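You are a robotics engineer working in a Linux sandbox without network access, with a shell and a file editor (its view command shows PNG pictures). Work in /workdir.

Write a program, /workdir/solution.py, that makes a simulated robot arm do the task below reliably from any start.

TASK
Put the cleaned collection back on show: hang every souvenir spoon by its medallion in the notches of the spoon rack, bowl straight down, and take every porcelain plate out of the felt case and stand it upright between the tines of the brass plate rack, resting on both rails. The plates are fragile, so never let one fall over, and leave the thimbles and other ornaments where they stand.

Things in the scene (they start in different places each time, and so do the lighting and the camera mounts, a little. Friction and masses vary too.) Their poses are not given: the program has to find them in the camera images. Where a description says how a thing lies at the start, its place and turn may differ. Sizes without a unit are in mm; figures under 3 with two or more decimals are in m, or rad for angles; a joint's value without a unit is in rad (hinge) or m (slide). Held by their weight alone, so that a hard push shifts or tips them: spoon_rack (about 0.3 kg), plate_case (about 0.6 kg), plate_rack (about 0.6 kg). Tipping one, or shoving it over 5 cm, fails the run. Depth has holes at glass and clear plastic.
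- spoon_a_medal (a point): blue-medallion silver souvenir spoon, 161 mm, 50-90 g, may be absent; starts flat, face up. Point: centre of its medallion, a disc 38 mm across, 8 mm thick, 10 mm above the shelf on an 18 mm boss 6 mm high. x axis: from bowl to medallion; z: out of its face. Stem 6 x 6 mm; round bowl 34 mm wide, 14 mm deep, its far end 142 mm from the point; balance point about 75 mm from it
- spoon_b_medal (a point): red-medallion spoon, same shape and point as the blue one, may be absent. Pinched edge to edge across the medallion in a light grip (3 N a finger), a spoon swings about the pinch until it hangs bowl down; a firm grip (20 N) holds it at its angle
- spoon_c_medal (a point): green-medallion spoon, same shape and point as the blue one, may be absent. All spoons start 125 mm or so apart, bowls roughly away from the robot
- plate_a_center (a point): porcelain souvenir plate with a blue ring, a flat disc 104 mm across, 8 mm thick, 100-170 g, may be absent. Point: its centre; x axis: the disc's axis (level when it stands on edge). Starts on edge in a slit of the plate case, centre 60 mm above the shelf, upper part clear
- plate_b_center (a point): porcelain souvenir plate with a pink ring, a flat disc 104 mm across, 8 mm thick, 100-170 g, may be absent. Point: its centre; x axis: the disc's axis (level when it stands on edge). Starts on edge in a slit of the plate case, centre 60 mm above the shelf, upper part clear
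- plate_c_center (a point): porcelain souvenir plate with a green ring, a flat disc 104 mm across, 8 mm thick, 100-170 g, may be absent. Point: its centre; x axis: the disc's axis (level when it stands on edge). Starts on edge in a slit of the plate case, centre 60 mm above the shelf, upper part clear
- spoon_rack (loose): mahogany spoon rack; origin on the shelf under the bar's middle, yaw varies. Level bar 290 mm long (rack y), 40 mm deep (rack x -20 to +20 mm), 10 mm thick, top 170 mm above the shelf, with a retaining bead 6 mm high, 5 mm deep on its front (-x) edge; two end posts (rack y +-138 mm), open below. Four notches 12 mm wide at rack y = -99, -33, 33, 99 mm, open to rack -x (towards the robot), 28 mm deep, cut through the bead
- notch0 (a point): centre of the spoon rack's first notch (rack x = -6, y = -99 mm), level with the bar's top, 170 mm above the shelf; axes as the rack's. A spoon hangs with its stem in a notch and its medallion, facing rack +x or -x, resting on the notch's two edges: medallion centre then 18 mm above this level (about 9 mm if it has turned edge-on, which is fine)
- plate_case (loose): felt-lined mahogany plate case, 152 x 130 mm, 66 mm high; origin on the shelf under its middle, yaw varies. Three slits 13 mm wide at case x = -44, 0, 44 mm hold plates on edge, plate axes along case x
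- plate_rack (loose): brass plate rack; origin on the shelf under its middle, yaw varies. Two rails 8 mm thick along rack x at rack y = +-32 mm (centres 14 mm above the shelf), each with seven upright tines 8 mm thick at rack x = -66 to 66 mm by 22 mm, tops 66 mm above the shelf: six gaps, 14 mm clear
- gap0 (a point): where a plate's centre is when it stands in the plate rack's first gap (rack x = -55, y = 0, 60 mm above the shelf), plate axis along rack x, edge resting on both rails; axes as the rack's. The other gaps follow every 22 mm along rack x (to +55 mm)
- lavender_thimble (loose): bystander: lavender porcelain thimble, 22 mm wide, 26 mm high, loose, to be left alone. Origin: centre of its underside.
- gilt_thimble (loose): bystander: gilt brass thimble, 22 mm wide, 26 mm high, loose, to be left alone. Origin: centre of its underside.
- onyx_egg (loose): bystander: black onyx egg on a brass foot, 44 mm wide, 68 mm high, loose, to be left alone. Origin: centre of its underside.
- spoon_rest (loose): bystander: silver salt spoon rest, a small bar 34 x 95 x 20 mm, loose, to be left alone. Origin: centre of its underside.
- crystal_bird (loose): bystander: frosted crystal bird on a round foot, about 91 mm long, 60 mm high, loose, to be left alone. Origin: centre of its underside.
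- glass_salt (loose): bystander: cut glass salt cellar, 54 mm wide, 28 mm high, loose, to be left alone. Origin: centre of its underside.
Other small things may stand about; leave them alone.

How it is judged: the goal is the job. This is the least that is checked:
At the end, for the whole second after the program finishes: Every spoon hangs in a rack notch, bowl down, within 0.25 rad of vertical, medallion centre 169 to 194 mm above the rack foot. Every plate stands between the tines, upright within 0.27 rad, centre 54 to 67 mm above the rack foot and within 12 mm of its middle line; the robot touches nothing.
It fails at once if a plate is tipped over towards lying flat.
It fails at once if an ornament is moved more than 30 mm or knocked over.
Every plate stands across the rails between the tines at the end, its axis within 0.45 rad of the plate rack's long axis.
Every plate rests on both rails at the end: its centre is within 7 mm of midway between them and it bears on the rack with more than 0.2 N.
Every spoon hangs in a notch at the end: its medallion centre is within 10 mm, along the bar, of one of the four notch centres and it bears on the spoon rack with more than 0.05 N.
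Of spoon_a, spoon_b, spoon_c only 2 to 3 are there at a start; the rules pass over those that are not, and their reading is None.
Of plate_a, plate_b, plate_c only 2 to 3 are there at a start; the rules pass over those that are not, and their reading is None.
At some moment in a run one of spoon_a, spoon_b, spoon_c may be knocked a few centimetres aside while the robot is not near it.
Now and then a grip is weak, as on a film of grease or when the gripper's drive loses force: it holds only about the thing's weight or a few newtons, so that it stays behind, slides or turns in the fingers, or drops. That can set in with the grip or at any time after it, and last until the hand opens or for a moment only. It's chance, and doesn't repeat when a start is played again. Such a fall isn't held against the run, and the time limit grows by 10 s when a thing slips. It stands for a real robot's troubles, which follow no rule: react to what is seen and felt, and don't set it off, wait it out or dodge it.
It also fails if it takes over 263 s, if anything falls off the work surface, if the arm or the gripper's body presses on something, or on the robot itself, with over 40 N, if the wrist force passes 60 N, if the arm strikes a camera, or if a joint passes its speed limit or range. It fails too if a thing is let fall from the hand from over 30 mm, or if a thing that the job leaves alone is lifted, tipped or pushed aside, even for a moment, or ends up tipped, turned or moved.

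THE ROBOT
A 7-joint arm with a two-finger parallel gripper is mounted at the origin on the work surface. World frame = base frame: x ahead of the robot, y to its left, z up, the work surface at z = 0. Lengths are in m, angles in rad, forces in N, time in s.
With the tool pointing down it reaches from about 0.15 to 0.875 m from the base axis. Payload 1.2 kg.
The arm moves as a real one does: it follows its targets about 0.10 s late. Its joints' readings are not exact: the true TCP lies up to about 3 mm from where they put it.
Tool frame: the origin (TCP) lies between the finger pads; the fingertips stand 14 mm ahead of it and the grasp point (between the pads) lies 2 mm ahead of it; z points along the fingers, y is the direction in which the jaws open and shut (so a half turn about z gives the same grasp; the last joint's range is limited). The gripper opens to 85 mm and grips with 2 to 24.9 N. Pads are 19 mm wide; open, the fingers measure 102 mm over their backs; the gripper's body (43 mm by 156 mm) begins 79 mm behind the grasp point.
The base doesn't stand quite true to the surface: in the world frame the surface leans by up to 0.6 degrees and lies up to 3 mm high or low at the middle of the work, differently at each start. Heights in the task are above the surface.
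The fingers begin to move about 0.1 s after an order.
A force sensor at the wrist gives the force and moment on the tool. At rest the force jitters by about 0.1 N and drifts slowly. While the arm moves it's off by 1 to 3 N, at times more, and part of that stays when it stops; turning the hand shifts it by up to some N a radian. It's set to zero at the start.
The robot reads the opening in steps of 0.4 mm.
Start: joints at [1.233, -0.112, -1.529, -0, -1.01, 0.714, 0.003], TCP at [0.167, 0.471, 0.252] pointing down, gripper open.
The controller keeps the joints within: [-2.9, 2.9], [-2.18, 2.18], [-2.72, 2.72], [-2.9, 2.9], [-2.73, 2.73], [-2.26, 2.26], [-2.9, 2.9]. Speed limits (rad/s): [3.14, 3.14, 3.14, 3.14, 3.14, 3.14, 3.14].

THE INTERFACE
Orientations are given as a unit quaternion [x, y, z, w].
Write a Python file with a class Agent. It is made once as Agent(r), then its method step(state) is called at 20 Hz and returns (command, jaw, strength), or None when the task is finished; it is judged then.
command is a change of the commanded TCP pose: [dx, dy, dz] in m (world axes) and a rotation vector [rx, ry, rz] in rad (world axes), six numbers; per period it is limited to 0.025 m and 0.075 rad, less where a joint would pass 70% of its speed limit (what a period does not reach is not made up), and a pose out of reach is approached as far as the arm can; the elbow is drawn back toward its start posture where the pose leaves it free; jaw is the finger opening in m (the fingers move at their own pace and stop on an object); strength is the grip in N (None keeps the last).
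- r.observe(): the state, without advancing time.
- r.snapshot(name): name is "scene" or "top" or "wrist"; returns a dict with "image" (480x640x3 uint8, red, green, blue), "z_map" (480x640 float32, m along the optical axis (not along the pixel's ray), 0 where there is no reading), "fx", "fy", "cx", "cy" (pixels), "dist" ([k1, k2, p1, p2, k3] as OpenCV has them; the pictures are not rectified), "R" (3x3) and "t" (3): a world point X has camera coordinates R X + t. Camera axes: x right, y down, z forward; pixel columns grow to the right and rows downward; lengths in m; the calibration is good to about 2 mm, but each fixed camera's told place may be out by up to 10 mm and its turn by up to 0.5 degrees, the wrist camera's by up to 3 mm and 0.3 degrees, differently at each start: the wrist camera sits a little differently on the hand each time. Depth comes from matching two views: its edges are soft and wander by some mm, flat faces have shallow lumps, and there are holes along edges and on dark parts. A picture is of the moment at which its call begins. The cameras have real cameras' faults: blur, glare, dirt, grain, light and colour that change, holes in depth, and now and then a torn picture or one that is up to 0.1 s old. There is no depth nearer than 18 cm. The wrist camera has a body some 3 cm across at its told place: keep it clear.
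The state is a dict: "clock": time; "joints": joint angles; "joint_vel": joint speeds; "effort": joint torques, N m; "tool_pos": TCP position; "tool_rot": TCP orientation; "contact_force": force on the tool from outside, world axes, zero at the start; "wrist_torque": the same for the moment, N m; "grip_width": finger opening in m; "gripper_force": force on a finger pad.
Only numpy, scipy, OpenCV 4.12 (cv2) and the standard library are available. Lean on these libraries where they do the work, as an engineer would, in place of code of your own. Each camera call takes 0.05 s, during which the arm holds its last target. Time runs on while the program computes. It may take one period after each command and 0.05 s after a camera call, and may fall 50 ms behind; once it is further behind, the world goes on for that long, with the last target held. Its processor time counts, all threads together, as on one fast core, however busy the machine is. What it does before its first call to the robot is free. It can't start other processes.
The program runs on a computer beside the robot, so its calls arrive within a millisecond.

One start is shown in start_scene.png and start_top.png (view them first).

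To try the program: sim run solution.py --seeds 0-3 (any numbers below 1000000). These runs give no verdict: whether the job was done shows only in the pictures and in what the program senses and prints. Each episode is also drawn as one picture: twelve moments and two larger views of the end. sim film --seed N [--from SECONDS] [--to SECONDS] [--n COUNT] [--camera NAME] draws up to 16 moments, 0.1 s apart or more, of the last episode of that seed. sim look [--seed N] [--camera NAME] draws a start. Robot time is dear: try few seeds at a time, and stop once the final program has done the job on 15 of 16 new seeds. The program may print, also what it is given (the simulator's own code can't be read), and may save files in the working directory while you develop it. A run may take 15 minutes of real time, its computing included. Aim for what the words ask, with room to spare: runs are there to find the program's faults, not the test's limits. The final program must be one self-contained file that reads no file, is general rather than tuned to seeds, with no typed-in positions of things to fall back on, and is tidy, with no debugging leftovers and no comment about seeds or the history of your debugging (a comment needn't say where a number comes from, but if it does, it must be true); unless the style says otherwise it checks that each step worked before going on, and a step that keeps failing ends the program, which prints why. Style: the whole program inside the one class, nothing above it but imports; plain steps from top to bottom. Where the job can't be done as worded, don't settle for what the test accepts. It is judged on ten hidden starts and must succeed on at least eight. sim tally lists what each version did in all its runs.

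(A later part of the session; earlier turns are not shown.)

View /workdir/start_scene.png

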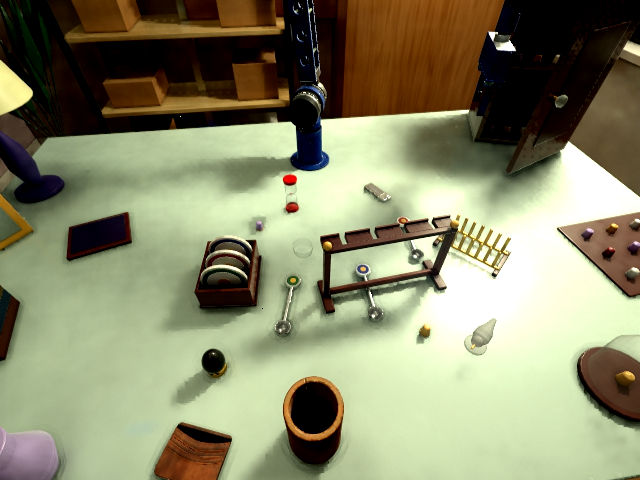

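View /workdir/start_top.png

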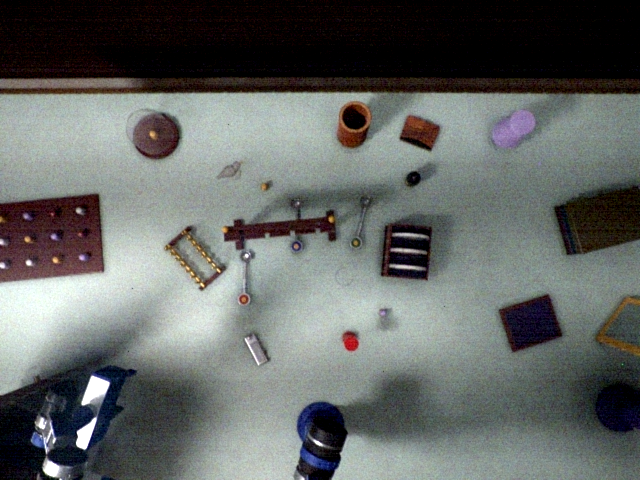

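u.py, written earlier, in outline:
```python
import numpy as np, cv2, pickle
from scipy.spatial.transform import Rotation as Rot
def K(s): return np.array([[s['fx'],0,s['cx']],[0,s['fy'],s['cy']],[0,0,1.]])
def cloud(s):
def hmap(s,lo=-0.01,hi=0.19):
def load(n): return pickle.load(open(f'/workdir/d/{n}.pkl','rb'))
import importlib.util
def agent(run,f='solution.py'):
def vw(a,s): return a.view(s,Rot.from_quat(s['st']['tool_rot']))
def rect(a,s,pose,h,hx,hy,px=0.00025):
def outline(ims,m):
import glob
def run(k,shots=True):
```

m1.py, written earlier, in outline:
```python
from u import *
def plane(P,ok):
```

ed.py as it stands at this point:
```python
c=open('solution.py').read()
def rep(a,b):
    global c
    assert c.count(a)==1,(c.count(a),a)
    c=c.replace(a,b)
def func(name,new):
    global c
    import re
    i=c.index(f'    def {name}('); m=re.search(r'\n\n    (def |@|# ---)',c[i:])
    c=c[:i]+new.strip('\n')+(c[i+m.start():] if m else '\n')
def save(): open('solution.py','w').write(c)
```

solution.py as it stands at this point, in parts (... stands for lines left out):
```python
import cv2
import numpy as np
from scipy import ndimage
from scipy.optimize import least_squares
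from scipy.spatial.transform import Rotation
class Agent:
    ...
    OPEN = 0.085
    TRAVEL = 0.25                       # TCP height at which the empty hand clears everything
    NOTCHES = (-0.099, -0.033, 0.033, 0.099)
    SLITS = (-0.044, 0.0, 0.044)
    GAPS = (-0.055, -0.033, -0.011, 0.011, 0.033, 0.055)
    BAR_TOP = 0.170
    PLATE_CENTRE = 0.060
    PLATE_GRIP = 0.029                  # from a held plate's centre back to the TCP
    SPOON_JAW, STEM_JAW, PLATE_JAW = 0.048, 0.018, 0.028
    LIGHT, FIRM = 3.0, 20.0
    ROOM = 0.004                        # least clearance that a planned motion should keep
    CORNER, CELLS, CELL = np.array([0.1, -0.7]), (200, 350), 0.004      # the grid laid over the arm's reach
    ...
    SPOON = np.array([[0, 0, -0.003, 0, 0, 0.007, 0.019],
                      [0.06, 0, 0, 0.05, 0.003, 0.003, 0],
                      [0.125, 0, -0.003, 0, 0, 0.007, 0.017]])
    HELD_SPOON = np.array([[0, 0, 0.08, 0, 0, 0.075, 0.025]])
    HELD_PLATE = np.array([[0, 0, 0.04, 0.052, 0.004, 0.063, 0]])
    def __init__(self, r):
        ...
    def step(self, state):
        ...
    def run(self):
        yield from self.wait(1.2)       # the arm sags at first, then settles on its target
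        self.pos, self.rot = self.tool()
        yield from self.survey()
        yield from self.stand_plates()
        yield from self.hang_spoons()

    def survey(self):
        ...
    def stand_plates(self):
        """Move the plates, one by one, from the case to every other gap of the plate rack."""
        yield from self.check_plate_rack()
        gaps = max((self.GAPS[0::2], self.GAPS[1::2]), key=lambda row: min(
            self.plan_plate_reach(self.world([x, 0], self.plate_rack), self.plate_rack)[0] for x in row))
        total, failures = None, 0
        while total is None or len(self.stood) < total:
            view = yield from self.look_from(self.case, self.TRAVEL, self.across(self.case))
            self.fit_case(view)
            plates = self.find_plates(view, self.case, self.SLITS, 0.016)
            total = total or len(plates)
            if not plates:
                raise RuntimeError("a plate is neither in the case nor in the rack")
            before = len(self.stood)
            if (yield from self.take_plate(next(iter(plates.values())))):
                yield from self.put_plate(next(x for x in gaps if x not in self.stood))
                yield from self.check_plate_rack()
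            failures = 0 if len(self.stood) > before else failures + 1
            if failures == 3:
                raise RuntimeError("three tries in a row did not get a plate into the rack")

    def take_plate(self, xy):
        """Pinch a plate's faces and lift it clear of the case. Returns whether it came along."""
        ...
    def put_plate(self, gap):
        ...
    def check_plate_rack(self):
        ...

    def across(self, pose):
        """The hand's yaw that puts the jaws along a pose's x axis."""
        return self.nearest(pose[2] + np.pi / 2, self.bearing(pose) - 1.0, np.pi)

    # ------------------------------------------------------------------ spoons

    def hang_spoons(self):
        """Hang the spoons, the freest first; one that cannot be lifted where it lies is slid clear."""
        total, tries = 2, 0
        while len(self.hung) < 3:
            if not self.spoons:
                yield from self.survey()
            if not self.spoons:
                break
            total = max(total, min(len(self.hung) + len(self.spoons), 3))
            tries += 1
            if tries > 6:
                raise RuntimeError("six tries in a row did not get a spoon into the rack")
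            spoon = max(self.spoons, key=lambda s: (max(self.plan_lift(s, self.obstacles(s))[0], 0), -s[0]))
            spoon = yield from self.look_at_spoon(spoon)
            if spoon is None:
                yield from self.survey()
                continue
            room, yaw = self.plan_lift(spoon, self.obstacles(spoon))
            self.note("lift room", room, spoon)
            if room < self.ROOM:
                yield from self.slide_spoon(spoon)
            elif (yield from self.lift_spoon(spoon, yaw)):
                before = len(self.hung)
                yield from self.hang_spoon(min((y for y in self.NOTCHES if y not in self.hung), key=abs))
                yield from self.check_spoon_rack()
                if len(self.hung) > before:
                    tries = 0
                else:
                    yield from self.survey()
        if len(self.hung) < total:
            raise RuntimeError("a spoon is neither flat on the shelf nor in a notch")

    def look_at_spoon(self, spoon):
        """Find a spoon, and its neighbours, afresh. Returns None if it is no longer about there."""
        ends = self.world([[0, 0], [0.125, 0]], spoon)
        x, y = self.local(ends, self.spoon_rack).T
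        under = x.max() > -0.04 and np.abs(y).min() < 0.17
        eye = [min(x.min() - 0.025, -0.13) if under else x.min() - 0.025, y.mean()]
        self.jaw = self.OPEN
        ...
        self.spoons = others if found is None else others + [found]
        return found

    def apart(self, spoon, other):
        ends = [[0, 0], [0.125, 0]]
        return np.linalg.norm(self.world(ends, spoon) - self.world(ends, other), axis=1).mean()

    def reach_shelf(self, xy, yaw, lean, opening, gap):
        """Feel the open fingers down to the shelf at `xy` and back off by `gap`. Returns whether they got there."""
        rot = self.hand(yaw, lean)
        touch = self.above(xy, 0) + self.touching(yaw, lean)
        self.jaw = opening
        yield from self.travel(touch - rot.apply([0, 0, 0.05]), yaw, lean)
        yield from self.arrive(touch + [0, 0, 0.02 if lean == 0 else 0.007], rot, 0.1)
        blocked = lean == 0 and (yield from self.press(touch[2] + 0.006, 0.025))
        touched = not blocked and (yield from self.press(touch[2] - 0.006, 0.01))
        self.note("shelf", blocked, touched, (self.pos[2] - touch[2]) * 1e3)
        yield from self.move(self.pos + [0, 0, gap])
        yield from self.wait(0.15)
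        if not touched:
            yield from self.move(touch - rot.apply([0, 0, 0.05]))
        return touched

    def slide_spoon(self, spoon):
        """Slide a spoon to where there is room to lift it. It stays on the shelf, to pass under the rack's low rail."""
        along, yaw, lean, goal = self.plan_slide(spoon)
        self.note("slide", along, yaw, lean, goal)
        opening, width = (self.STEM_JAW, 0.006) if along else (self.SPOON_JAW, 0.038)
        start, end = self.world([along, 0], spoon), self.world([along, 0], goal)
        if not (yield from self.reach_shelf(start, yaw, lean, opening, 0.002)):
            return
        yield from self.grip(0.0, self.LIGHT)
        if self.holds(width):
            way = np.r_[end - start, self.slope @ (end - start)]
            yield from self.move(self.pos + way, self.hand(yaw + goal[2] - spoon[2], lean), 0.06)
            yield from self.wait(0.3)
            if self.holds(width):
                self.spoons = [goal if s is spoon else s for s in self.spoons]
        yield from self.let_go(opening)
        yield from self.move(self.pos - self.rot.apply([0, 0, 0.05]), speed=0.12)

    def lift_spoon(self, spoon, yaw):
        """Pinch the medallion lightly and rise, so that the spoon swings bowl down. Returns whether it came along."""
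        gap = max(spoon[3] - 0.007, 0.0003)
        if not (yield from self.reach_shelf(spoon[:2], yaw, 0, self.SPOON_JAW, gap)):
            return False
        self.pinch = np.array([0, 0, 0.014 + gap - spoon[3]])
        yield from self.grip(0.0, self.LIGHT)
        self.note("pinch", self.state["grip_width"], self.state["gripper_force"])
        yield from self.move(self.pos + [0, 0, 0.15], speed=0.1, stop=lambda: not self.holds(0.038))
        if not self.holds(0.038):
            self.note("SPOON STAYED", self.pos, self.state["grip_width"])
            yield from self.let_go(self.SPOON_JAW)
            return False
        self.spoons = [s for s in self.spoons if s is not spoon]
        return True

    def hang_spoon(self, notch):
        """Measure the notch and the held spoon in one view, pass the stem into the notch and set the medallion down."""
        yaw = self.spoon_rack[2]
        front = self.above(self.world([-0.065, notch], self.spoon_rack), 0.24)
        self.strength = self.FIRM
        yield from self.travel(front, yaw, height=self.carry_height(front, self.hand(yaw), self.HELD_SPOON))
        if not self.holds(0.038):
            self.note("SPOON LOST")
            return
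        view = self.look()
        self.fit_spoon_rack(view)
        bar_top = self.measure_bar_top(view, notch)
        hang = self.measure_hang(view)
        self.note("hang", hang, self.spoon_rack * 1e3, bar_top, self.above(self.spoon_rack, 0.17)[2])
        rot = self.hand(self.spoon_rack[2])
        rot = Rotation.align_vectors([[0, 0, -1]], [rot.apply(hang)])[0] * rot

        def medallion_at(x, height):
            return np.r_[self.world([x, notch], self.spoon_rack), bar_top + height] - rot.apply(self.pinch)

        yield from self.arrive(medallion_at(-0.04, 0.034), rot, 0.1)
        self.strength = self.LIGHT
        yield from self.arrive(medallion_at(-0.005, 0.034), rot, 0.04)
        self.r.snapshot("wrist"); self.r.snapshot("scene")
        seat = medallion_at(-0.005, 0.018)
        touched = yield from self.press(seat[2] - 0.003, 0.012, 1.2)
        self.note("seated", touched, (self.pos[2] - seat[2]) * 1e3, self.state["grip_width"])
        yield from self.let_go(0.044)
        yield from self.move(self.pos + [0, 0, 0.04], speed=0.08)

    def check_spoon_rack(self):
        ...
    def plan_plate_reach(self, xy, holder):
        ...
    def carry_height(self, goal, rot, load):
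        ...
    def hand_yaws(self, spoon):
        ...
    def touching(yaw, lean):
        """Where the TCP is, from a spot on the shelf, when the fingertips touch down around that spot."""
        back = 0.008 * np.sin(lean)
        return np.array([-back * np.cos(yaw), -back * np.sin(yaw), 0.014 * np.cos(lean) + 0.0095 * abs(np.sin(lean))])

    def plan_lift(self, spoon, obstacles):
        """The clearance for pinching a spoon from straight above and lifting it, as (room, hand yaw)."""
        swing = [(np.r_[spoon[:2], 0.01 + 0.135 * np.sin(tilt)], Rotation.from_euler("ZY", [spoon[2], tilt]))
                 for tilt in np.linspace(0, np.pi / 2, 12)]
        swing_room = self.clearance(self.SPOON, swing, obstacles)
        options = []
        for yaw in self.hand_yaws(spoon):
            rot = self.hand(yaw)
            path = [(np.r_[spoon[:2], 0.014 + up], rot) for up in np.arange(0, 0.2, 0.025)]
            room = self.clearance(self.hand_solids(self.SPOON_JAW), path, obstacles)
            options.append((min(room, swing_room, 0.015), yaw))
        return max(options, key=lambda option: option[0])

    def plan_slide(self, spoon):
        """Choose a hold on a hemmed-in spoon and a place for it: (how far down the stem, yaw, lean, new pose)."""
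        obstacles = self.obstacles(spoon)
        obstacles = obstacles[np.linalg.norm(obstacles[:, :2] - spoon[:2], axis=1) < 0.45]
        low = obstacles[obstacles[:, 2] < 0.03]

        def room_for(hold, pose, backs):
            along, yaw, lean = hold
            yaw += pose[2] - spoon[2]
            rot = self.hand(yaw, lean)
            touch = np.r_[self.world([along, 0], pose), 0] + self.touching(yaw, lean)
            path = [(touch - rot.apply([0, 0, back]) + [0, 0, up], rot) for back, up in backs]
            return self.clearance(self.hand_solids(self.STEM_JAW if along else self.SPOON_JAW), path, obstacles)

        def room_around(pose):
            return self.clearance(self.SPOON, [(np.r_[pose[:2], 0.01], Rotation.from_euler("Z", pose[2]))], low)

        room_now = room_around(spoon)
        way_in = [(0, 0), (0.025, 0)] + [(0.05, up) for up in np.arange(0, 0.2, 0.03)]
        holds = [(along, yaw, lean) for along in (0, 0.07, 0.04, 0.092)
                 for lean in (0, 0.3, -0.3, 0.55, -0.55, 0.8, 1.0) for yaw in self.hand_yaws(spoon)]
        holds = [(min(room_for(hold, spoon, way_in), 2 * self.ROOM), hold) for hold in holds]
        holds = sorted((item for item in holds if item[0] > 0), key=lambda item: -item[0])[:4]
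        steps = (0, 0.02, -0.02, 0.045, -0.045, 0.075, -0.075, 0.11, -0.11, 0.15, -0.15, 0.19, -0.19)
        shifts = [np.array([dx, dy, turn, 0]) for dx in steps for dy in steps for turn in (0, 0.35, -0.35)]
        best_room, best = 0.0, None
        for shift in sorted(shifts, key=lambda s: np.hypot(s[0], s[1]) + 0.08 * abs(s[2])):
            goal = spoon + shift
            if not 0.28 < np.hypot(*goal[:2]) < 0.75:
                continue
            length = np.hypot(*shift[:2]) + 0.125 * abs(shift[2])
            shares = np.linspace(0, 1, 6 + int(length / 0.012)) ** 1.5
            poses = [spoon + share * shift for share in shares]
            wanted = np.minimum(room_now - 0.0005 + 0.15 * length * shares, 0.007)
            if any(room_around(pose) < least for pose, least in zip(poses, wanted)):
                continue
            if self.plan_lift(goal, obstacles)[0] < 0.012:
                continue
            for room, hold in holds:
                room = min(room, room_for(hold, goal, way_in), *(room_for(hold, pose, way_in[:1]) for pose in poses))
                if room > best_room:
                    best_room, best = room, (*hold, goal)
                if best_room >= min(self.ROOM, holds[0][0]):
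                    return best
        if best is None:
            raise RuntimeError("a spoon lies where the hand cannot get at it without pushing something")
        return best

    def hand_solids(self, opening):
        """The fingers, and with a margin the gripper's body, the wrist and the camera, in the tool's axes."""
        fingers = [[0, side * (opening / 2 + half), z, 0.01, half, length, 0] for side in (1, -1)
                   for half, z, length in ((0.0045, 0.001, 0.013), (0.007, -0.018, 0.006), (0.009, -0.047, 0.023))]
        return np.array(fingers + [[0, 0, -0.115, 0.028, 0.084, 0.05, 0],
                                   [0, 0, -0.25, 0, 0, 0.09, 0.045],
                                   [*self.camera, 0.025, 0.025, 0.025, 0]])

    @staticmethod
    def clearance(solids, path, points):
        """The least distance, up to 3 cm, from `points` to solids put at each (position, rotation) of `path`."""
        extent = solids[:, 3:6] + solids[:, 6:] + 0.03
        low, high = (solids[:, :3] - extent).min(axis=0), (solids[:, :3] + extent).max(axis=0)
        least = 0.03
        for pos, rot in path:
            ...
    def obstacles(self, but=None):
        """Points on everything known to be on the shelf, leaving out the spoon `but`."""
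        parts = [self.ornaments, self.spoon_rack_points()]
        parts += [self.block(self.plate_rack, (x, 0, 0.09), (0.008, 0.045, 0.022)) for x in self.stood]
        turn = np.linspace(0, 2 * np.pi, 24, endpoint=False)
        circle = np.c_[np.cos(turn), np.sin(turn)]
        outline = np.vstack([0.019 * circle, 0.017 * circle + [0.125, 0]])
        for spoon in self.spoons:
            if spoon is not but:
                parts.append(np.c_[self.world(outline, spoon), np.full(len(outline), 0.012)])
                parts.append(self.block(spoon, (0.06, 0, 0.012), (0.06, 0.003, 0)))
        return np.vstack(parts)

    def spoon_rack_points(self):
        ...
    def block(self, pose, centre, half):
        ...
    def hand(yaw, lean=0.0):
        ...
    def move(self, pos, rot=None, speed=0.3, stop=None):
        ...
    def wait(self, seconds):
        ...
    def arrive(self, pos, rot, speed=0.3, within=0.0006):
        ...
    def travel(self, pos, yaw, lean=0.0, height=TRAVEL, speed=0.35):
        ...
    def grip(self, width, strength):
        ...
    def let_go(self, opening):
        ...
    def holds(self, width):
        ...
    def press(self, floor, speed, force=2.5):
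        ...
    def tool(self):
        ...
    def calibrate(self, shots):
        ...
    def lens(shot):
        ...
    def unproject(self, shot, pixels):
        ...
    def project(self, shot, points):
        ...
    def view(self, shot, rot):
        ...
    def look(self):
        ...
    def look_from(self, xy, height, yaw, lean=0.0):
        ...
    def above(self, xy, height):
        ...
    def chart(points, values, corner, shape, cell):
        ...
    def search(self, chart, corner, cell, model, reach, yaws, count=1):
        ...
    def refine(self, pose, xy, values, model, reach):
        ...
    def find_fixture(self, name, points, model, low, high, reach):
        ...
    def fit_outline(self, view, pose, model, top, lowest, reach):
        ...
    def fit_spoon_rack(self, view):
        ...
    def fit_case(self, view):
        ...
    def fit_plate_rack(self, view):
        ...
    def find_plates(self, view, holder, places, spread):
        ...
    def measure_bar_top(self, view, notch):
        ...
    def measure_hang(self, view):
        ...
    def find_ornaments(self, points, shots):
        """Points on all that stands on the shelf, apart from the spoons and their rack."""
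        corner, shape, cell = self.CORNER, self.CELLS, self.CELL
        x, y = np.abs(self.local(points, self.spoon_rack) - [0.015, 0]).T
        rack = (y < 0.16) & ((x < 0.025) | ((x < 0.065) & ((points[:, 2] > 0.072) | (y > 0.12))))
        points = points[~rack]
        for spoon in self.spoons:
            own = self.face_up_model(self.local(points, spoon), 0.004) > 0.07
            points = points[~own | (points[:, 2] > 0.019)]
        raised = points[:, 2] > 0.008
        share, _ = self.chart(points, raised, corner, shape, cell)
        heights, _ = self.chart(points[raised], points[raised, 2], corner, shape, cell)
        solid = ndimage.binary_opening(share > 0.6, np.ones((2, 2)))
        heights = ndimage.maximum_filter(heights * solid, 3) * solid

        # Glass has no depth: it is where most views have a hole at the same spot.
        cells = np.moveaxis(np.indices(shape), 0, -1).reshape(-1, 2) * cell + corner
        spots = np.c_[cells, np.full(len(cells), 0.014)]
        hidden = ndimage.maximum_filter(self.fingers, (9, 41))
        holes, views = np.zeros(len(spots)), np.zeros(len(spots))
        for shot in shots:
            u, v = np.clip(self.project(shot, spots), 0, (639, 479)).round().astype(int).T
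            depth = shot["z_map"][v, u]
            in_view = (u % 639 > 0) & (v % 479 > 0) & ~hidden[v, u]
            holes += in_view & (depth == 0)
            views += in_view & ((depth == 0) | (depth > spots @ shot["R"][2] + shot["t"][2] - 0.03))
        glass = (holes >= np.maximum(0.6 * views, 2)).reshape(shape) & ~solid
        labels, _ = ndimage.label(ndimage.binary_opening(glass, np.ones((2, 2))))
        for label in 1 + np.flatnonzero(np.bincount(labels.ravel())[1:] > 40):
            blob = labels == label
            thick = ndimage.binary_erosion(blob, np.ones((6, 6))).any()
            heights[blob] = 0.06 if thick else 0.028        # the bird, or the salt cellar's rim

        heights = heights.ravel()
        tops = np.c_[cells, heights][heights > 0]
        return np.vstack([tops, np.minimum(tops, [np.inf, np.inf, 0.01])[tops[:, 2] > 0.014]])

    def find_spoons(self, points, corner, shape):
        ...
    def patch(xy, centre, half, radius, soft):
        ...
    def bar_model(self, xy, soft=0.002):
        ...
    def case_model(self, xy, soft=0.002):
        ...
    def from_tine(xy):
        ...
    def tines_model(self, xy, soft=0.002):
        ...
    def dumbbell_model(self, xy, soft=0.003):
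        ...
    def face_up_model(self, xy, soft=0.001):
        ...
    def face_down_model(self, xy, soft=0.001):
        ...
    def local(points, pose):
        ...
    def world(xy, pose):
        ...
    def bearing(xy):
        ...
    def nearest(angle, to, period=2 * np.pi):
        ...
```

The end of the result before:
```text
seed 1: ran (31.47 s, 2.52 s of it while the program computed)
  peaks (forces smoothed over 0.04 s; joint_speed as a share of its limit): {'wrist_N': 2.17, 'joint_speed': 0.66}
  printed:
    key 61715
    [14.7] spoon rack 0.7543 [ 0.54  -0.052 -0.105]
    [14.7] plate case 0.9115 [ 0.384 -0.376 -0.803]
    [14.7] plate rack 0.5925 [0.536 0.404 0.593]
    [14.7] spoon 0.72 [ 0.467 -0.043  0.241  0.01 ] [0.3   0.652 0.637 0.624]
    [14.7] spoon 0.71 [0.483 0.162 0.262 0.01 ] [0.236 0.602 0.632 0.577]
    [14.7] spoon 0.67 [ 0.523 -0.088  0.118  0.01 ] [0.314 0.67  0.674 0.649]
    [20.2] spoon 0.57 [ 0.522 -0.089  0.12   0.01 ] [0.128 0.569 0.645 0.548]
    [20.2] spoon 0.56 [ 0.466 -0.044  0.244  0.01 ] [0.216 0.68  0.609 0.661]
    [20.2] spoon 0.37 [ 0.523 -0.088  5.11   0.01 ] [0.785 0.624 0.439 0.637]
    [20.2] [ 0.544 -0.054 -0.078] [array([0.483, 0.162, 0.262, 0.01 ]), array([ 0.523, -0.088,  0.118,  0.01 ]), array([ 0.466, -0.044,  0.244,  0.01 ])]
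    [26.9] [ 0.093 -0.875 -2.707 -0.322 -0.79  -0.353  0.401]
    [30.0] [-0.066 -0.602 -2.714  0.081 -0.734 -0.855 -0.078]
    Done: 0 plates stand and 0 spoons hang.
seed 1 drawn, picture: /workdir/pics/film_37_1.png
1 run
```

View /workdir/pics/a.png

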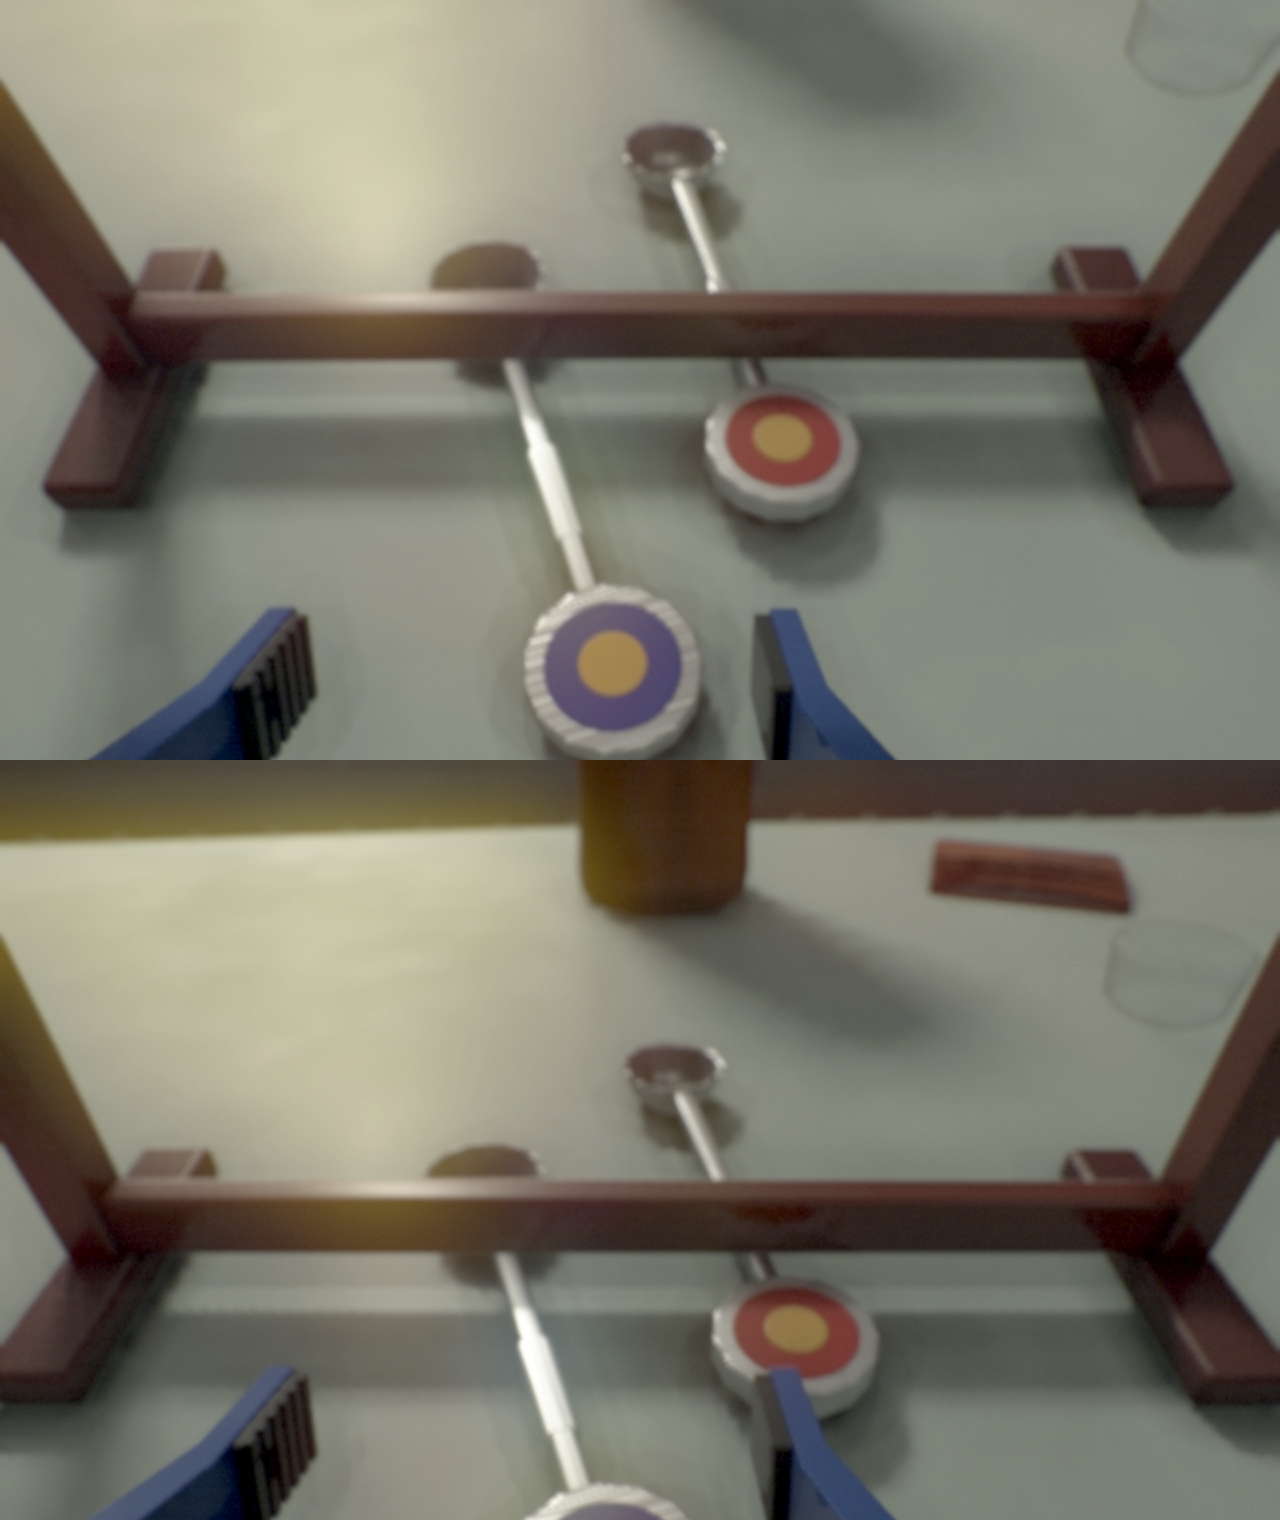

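```bash
cd /workdir; cat > o4.py <<'E'
from u import *
r=run(61715); S=r['shots']; a=ag(r,9); pose=a.spoon_rack
def ray(s,uv):
    v=vw(a,s); d=(a.unproject(s,[(np.array(uv)+.5)/2-.5])@s['R'])[0]; e=v['eye']; P=np.array([e,e+d]); P[:,2]-=P[:,:2]@a.plane[:2]+a.plane[2]; P[:,:2]=a.local(P,pose); return P[0],(P[1]-P[0])/np.linalg.norm(P[1]-P[0])
for n,p,q in (('rear top',(640,293),(640,422)),('front top',(640,320),(640,441)),('bottom',(640,358),(640,490)),('bowl',(673.5,153),(675,309.5)),('med',(781,438),(796,569))):
    (e1,d1),(e2,d2)=ray(S[8],p),ray(S[9],q)
    t=np.linalg.solve(np.c_[d1[[0,2]],-d2[[0,2]]],(e2-e1)[[0,2]]); print(n,(e1+t[0]*d1)*1e3, 'at x=8:',[(e+d*(0.008-e[0])/d[0])[2]*1e3 for e,d in ((e1,d1),(e2,d2))])
from m1 import scat
o=[]
for s in S[8:10]:
    P=vw(a,s)['points']; L=a.local(P,pose); m=(abs(L[:,1]+0.08)<0.02); i1=scat(L[m,0],P[m,2],(-30,40),(-5,40),7)
    L=a.local(P,a.spoons[1]); m=abs(L[:,1])<0.02; o.append(np.hstack([i1,scat(L[m,0],P[m,2],(-25,150),(-5,40),7)]))
cv2.imwrite('pics/a.png',np.vstack(o))
E
python3 o4.py
```

View /workdir/pics/a.png

```text
rear top [18.5348 -1.9858 30.3969] at x=8: [np.float64(40.16387637414298), np.float64(38.25771729490976)]
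front top [ 0.4482 -1.9274 38.5939] at x=8: [np.float64(31.153065742428986), np.float64(32.69617184829429)]
bottom [ 7.9328 -1.9598 17.44  ] at x=8: [np.float64(17.3677721978118), np.float64(17.38104672285451)]
bowl [104.6785 -13.3589  13.1936] at x=8: [np.float64(78.73784808703846), np.float64(67.58750453366959)]
med [-17.3962 -36.4163  15.838 ] at x=8: [np.float64(-17.100323679045015), np.float64(-10.92906392675061)]
```

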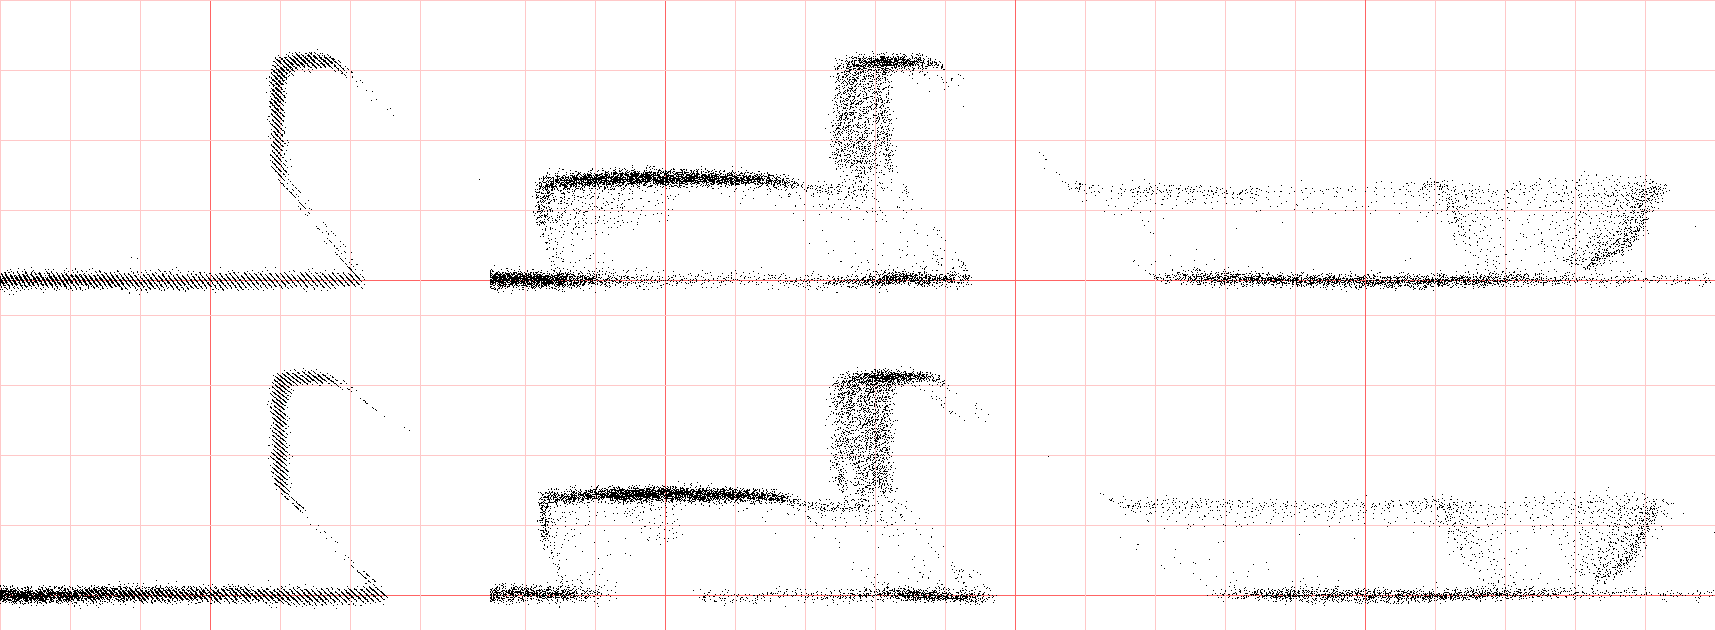

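```bash
cd /workdir; cat >> u.py <<'E'
def draw(a,extra=()):
    im=np.full((800,1200,3),255,np.uint8); O=a.obstacles(); O=O[np.argsort(O[:,2])]
    col=cv2.applyColorMap((np.clip((O[:,2]+.01)/0.2,0,1)*255).astype(np.uint8)[:,None],cv2.COLORMAP_TURBO)[:,0]
    for p,c in zip(O,col): cv2.circle(im,(int((0.6-p[1])*1e3),int((0.9-p[0])*1e3)),1,c.tolist(),-1)
    for s in extra:
        e=a.world([[0,0],[0.125,0]],s); q=[(int((0.6-p[1])*1e3),int((0.9-p[0])*1e3)) for p in e]; cv2.line(im,*q,(0,0,0)); cv2.circle(im,q[0],19,(0,0,0))
    return im
E
cat > o5.py <<'E'
from u import *
r=run(94484); S=r['shots']; a=ag(r)
for s in S[-8:]: print(s['name'],round(s['st']['clock'],1),s['vars']['spoon_rack'])
s=S[-5]
cv2.imwrite('pics/a.png',np.vstack([draw(a),cv2.resize(np.hstack([s['image'][...,::-1],hmap(s)]),(1200,450))]))
E
python3 o5.py
```

View /workdir/pics/a.png

```text
wrist 117.8 [0.6021 0.1022 0.0625]
wrist 121.2 [0.6023 0.1024 0.0604]
scene 121.2 [0.6023 0.1024 0.0604]
wrist 126.0 [0.6023 0.1024 0.0604]
wrist 127.5 [0.5987 0.1028 0.0605]
wrist 130.1 [0.5987 0.1028 0.0605]
scene 132.5 [0.6001 0.1032 0.0603]
top 132.6 [0.6001 0.1032 0.0603]
```

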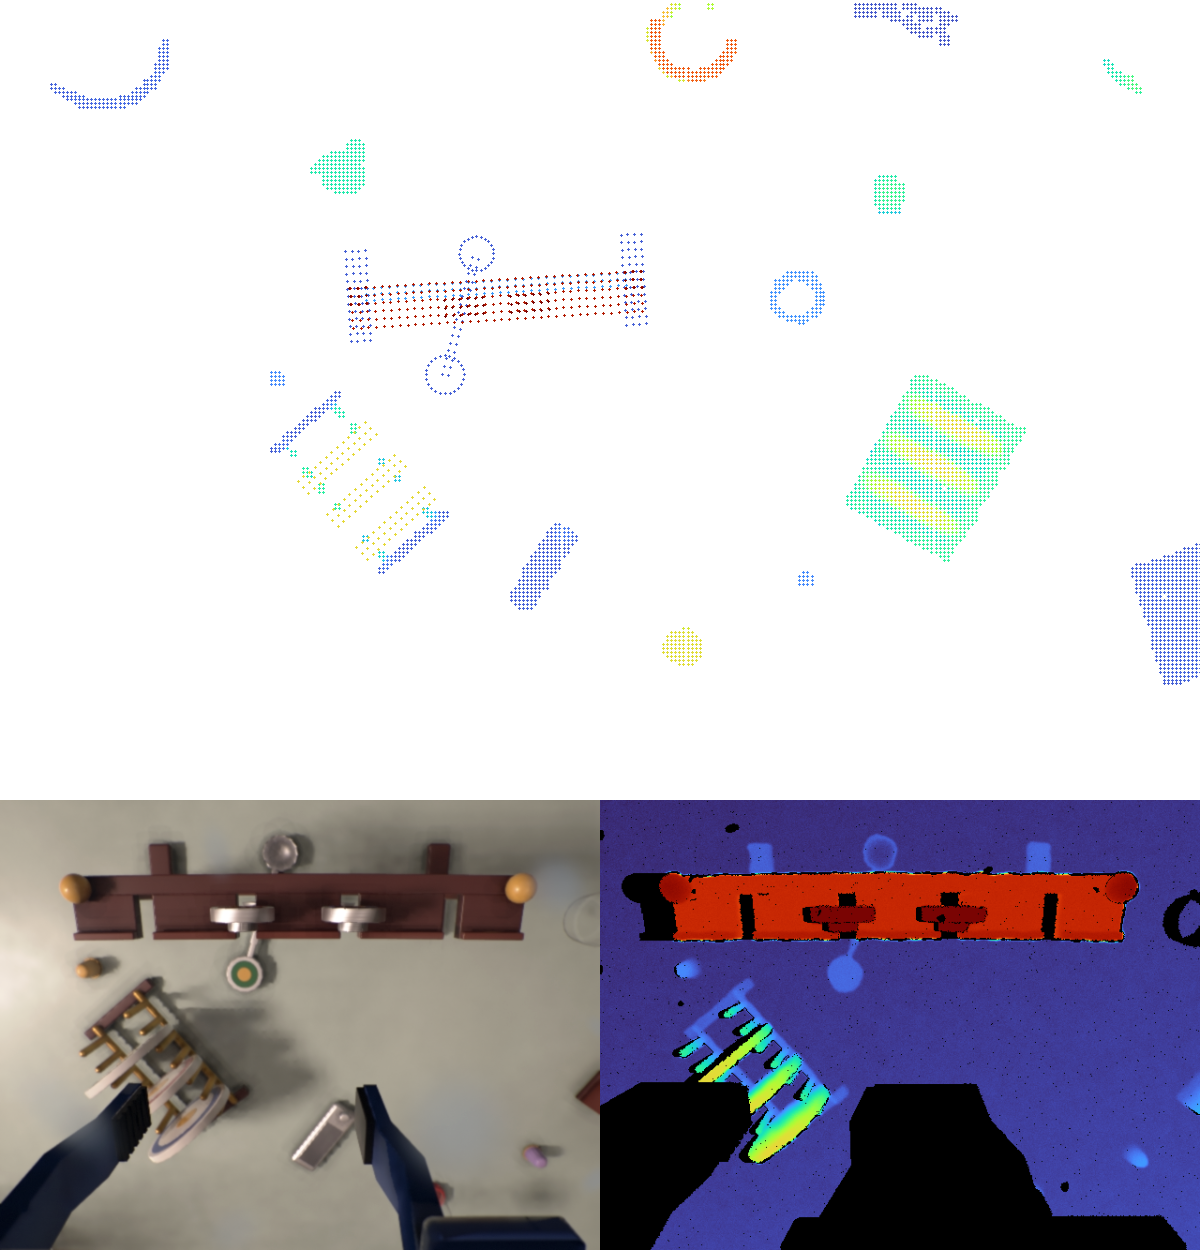

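```bash
cd /workdir; python3 - <<'E'
from ed import *
rep('''        yield from self.stand_plates()
        yield from self.hang_spoons()
''','''        count = min(max(len(self.spoons), 2), 3)
        yield from self.hang_spoons()
        yield from self.stand_plates()
        if len(self.hung) < 3:          # one may have been missed, or hemmed in by the plates in the case
            yield from self.survey()
            yield from self.hang_spoons()
            if self.spoons:
                raise RuntimeError("a spoon lies where the hand cannot get at it without pushing something")
        yield from self.check_spoon_rack()
        if len(self.hung) < count:
            raise RuntimeError("a spoon is neither flat on the shelf nor in a notch")
''')
func('hang_spoons','''
    def hang_spoons(self):
        """Hang the spoons that can be got at, the freest first; one that cannot be lifted where it lies is slid clear."""
        tries, hemmed_in = 0, []
        while len(self.hung) < 3:
            waiting = [s for s in self.spoons if all(self.apart(s, other) > 0.012 for other in hemmed_in)]
            if not waiting:
                return
            tries += 1
            if tries > 7:
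                raise RuntimeError("seven tries in a row did not get a spoon into the rack")
            spoon = max(waiting, key=lambda s: (max(self.plan_lift(s, self.obstacles(s))[0], 0), -s[0]))
            spoon = yield from self.look_at_spoon(spoon)
            if spoon is None:
                yield from self.survey()
                continue
            room, yaw = self.plan_lift(spoon, self.obstacles(spoon))
            self.note("lift room", room, spoon)
            if room < self.ROOM:
                plan = self.plan_slide(spoon)
                self.note("slide", plan)
                if plan:
                    yield from self.slide_spoon(spoon, *plan)
                else:
                    hemmed_in.append(spoon)
            elif (yield from self.lift_spoon(spoon, yaw)):
                before = len(self.hung)
                yield from self.hang_spoon(min((y for y in self.NOTCHES if y not in self.hung), key=abs))
                yield from self.check_spoon_rack()
                if len(self.hung) > before:
                    tries = 0
                else:
                    yield from self.survey()
''')
func('slide_spoon','''
    def slide_spoon(self, spoon, along, yaw, lean, end_lean, goal):
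        """Slide a spoon to `goal`. It must stay down on the shelf: it only just passes under the rack's low rail."""
        opening, width = (self.STEM_JAW, 0.006) if along else (self.SPOON_JAW, 0.038)
        start, end = self.world([along, 0], spoon), self.world([along, 0], goal)
        way = np.r_[end - start, self.slope @ (end - start)]
        run_up = 0.005 * way / np.linalg.norm(way)
        if not (yield from self.reach_shelf(start - 0.6 * run_up[:2], yaw, lean, opening)):
            return
        # The joints stick when they reverse, so they are set going the right way before the fingers close.
        pinch = self.rot.inv().apply([0, 0, 0.007] - self.touching(yaw, lean))
        yield from self.arrive(self.pos + [0, 0, 0.001], self.rot)
        yield from self.arrive(self.pos + run_up, self.rot, 0.015)
        yield from self.grip(0.0, self.LIGHT)
        if self.holds(width):
            rot = self.hand(yaw + goal[2] - spoon[2], end_lean)
            swing = self.rot.apply(pinch) - rot.apply(pinch)
            yield from self.move(self.pos + way + swing - [0, 0, 0.0015], rot, 0.05)
            yield from self.wait(0.3)
            if self.holds(width):
                self.spoons = [goal if s is spoon else s for s in self.spoons]
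        yield from self.let_go(opening)
        yield from self.move(self.pos - self.rot.apply([0, 0, 0.05]), speed=0.1)
''')
rep('''    def reach_shelf(self, xy, yaw, lean, opening, gap):
        """Feel the open fingers down to the shelf at `xy` and back off by `gap`.''','''    def reach_shelf(self, xy, yaw, lean, opening):
        """Feel the open fingers down to the shelf at `xy` and ease off.''')
rep("self.move(self.pos + [0, 0, gap])","self.move(self.pos + [0, 0, 0.002])")
rep('''        gap = max(spoon[3] - 0.007, 0.0003)
''','')
rep("self.SPOON_JAW, gap)","self.SPOON_JAW)")
rep("0.014 + gap - spoon[3]","0.0165 - spoon[3]")
rep("back = 0.008 * np.sin(lean)","back = 0.005 * np.sin(lean)")
rep("medallion_at(-0.005, 0.034)","medallion_at(-0.004, 0.034)")
rep("medallion_at(-0.005, 0.018)","medallion_at(-0.004, 0.018)")
func('plan_slide','''
    def plan_slide(self, spoon):
        """Choose a hold on a spoon and the nearest place from which it can be lifted.

        Returns (how far down the stem, hand yaw, lean at the start, lean at the end, new pose), or None.
        """
        obstacles = self.obstacles(spoon)
        obstacles = obstacles[np.linalg.norm(obstacles[:, :2] - spoon[:2], axis=1) < 0.45]
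        low = obstacles[obstacles[:, 2] < 0.03]
        way_in = [(0, 0), (0.025, 0)] + [(0.05, up) for up in np.arange(0, 0.2, 0.03)]

        def spoon_room(pose):
            return self.clearance(self.SPOON, [(np.r_[pose[:2], 0.01], Rotation.from_euler("Z", pose[2]))], low)

        def hand_room(pose, along, yaw, lean, stations):
            yaw += pose[2] - spoon[2]
            rot = self.hand(yaw, lean)
            touch = np.r_[self.world([along, 0], pose), 0] + self.touching(yaw, lean)
            wrist = touch - rot.apply([0, 0, 0.29])
            if np.hypot(*wrist[:2]) < 0.2 or abs(yaw - self.bearing(wrist)) > 2.6:
                return 0.0
            path = [(touch - rot.apply([0, 0, back]) + [0, 0, up], rot) for back, up in stations]
            return self.clearance(self.hand_solids(self.STEM_JAW if along else self.SPOON_JAW), path, obstacles)

        holds = []
        for along, skew in ((0, 0), (0, 0.35), (0, -0.35), (0.07, 0), (0.04, 0), (0.092, 0), (0, 0.7), (0, -0.7)):
            options = [(min(hand_room(spoon, along, yaw + skew, lean, way_in), 2 * self.ROOM), along, yaw + skew, lean)
                       for lean in (0, 0.3, -0.3, 0.55, -0.55, 0.75, 0.95) for yaw in self.hand_yaws(spoon)]
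            holds.append(max(options, key=lambda option: option[0]))
        holds = sorted((hold for hold in holds if hold[0] > 0), key=lambda hold: -hold[0])[:4]
        if not holds:
            return None

        steps = (0, 0.025, -0.025, 0.05, -0.05, 0.08, -0.08, 0.11, -0.11, 0.15, -0.15, 0.19, -0.19)
        shifts = [np.array([dx, dy, turn, 0]) for dx in steps for dy in steps for turn in (0, 0.35, -0.35) if dx or dy]
        room_now, best_room, best = spoon_room(spoon), 0.0, None
        for shift in sorted(shifts, key=lambda s: np.hypot(s[0], s[1]) + 0.1 * abs(s[2])):
            goal = spoon + shift
            length = np.hypot(*shift[:2]) + 0.125 * abs(shift[2])
            shares = np.linspace(0, 1, 6 + int(length / 0.012)) ** 1.5
            wanted = np.minimum(room_now - 0.0005 + 0.15 * length * shares, 0.007)
            if (not 0.28 < np.hypot(*goal[:2]) < 0.75
                    or any(spoon_room(spoon + share * shift) < least for share, least in zip(shares, wanted))
                    or self.plan_lift(goal, obstacles)[0] < 0.011):
                continue
            for room, along, yaw, lean in holds:
                end_lean = lean if along else min(lean, 0.55)
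                room = min(room, hand_room(goal, along, yaw, end_lean, way_in))
                for share in shares:
                    if room > best_room:
                        leaning = lean + share * (end_lean - lean)
                        room = min(room, hand_room(spoon + share * shift, along, yaw, leaning, way_in[:1]))
                if room > best_room:
                    best_room, best = room, (along, yaw, lean, end_lean, goal)
                if best_room >= min(self.ROOM, holds[0][0]):
                    return best
        return best
''')
rep('''        parts = [self.ornaments, self.spoon_rack_points()]
''','''        parts = [self.ornaments, self.spoon_rack_points()]
        parts += [self.block(self.plate_rack, (0, y, 0.038), (0.07, 0.004, 0.028)) for y in (-0.032, 0.032)]
''')
rep('''        solid = ndimage.binary_opening(share > 0.6, np.ones((2, 2)))
        heights = ndimage.maximum_filter(heights * solid, 3) * solid
''','''        solid = ndimage.binary_opening(share > 0.5, np.ones((2, 2)))
        heights = ndimage.maximum_filter(heights * solid, 5) * ndimage.binary_dilation(solid)
''')
rep('''                raise RuntimeError("three tries in a row did not get a plate into the rack")
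''','''                raise RuntimeError("three tries in a row did not get a plate into the rack")
        emptied = self.case_model(self.local(self.ornaments, self.case), 0.01) > 0.1
        self.ornaments[emptied, 2] = np.minimum(self.ornaments[emptied, 2], 0.067)
''')
save()
E
cat > exp3.txt <<'E'
    def stand_plates(self):
        return
        yield
E
cat > ts.sh <<'E'
cat solution.py dbg.txt exp3.txt > devs.py; sim run devs.py --seeds $1
E
rm d/run_*; time sh ts.sh 1,8 > out.txt; grep -v '\] plate \(-\?0\|rack\|case\)\|carry\|stem pts\|pinch' out.txt
```

```text
seed 1: stopped at 90.18 s: the force at the wrist passed 60 N (90.18 s, 5.2 s of it while the program computed)
  peaks (forces smoothed over 0.04 s; joint_speed as a share of its limit): {'wrist_N': 60.28, 'joint_speed': 0.5}
  printed:
    key 61715
    [14.7] spoon rack 0.7543 [ 0.54  -0.052 -0.105]
    [14.7] spoon 0.72 [ 0.467 -0.043  0.241  0.01 ] [0.3   0.652 0.637 0.624]
    [14.7] spoon 0.71 [0.483 0.162 0.262 0.01 ] [0.236 0.602 0.632 0.577]
    [14.7] spoon 0.67 [ 0.523 -0.088  0.118  0.01 ] [0.314 0.67  0.674 0.649]
    [18.0] spoon 0.6 [0.484 0.159 0.269 0.01 ] [0.087 0.527 0.538 0.511]
    [18.0] spoon 0.49 [0.545 0.082 1.073 0.01 ] [0.434 0.538 0.652 0.529]
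    [18.0] lift room 0.0011 [0.484 0.159 0.269 0.01 ]
    [18.0] slide (0, 0.2686200262662579, 0.3, 0.3, array([0.459, 0.159, 0.269, 0.01 ]))
    [22.7] shelf False True 1.5028
    [30.0] spoon 0.61 [0.46  0.159 0.272 0.01 ] [0.094 0.54  0.536 0.523]
    [30.0] spoon 0.47 [0.543 0.078 1.245 0.01 ] [0.435 0.483 0.659 0.475]
    [30.0] lift room 0.015 [0.46  0.159 0.272 0.01 ]
    [34.9] shelf False True 2.4825
    [40.2] hang [-0.184  0.006  0.983] [542.456 -53.697 -79.876] 0.1685 0.1672
    [44.7] seated True -0.0148 0.0376
    [48.0] spoon rack [542.61  -53.811 -80.77 ] [0, 1201, 0, 0]
    [51.1] spoon 0.58 [ 0.467 -0.044  0.248  0.01 ] [0.194 0.654 0.579 0.633]
    [51.1] spoon 0.56 [ 0.521 -0.087  0.119  0.01 ] [0.151 0.632 0.573 0.642]
    [51.1] lift room 0.0 [ 0.467 -0.044  0.248  0.01 ]
    [51.1] slide (0, 0.24828274884901136, 0.55, 0.55, array([ 0.387, -0.044,  0.248,  0.01 ]))
    [57.0] shelf False True -0.2726
    [69.6] spoon 0.59 [ 0.465 -0.041  0.238  0.01 ] [0.18  0.638 0.578 0.619]
    [69.6] spoon 0.55 [ 0.521 -0.087  0.12   0.01 ] [0.164 0.645 0.567 0.645]
    [69.6] lift room 0.0 [ 0.465 -0.041  0.238  0.01 ]
    [69.6] slide (0, 0.2380146211168257, 0.55, 0.55, array([ 0.385, -0.041,  0.238,  0.01 ]))
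    [75.6] shelf False True -0.3224
    [87.1] spoon 0.57 [ 0.385 -0.039  0.203  0.01 ] [0.135 0.539 0.546 0.498]
    [87.1] spoon 0.48 [ 0.522 -0.086  0.109  0.01 ] [0.152 0.562 0.591 0.53 ]
    [87.1] spoon 0.48 [0.392 0.028 5.92  0.01 ] [0.632 0.463 0.349 0.5  ]
    [87.1] lift room 0.015 [ 0.385 -0.039  0.203  0.01 ]
seed 8: stopped at 102.27 s: the arm or the gripper's body pressed on something with over 40 N (gripper body/arm wrist3 on spoon_rack_c10) (102.27 s, 6.09 s of it while the program computed)
  peaks (forces smoothed over 0.04 s; joint_speed as a share of its limit): {'wrist_N': 43.26, 'joint_speed': 0.54}
  printed:
    key 94484
    [12.9] spoon rack 0.7469 [0.604 0.1   0.035]
    [12.9] spoon 0.74 [ 0.431 -0.168  5.761  0.01 ] [0.556 0.564 0.229 0.565]
    [12.9] spoon 0.73 [ 0.429 -0.097  5.873  0.01 ] [0.608 0.565 0.226 0.58 ]
    [12.9] spoon 0.64 [0.526 0.155 6.029 0.01 ] [0.599 0.578 0.255 0.615]
    [12.9] spoon 0.55 [ 0.43  -0.17   0.205  0.01 ] [0.397 0.556 0.727 0.538]
    [17.0] spoon 0.64 [ 0.432 -0.168  5.766  0.01 ] [0.521 0.473 0.092 0.495]
    [17.0] spoon 0.59 [ 0.43  -0.095  5.878  0.01 ] [0.524 0.499 0.088 0.508]
    [17.0] spoon 0.49 [ 0.43  -0.168  0.203  0.01 ] [0.303 0.471 0.693 0.449]
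    [17.0] lift room 0.015 [ 0.43  -0.095  5.878  0.01 ]
    [23.0] shelf False True 0.5304
    [28.2] hang [-0.125 -0.008  0.992] [602.308 102.363  61.726] 0.169 0.1683
    [32.9] seated True -0.5524 0.0376
    [36.1] spoon rack [602.287 102.102  62.178] [0, 1244, 0, 0]
    [38.4] spoon 0.61 [ 0.432 -0.167  5.771  0.01 ] [0.529 0.509 0.092 0.513]
    [38.4] spoon 0.36 [ 0.409 -0.262  5.761  0.004] [0.797 0.422 0.751 0.416]
    [38.4] lift room 0.0103 [ 0.432 -0.167  5.771  0.01 ]
    [44.2] shelf False True 0.4804
    [49.8] hang [-0.058 -0.016  0.998] [602.185 102.493  60.888] 0.1693 0.1686
    [55.6] seated True -0.8438 0.0376
    [58.9] spoon rack [598.658 102.837  60.325] [0, 1246, 1153, 0]
    [62.0] spoon 0.59 [0.525 0.155 6.024 0.01 ] [0.55  0.541 0.133 0.572]
    [62.0] spoon 0.4 [0.63  0.246 4.837 0.01 ] [0.709 0.57  0.419 0.59 ]
    [62.0] lift room 0.0 [0.525 0.155 6.024 0.01 ]
    [62.0] slide (0, -0.609210431861308, 0.55, 0.55, array([0.475, 0.13 , 5.674, 0.01 ]))
    [68.2] shelf False True -1.5622
    [81.2] spoon 0.53 [0.475 0.12  6.072 0.01 ] [0.606 0.551 0.135 0.574]
    [81.2] spoon 0.5 [0.562 0.214 4.987 0.01 ] [0.757 0.662 0.411 0.673]
    [81.2] lift room 0.0 [0.475 0.12  6.072 0.01 ]
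    [81.2] slide (0, -0.5614665059719942, 0.3, 0.3, array([0.425, 0.12 , 6.072, 0.01 ]))
    [87.0] shelf False True -1.9488
    [97.6] spoon 0.55 [0.424 0.113 6.141 0.01 ] [0.593 0.48  0.092 0.481]
    [97.6] spoon 0.5 [0.494 0.211 5.118 0.01 ] [1.433 0.597 0.408 0.629]
    [97.6] lift room 0.013 [0.424 0.113 6.141 0.01 ]
seed 1 drawn, picture: /workdir/pics/film_39_1.png
seed 8 drawn, picture: /workdir/pics/film_39_8.png
2 run

real	2m7.716s
user	0m0.026s
sys	0m0.011s
```

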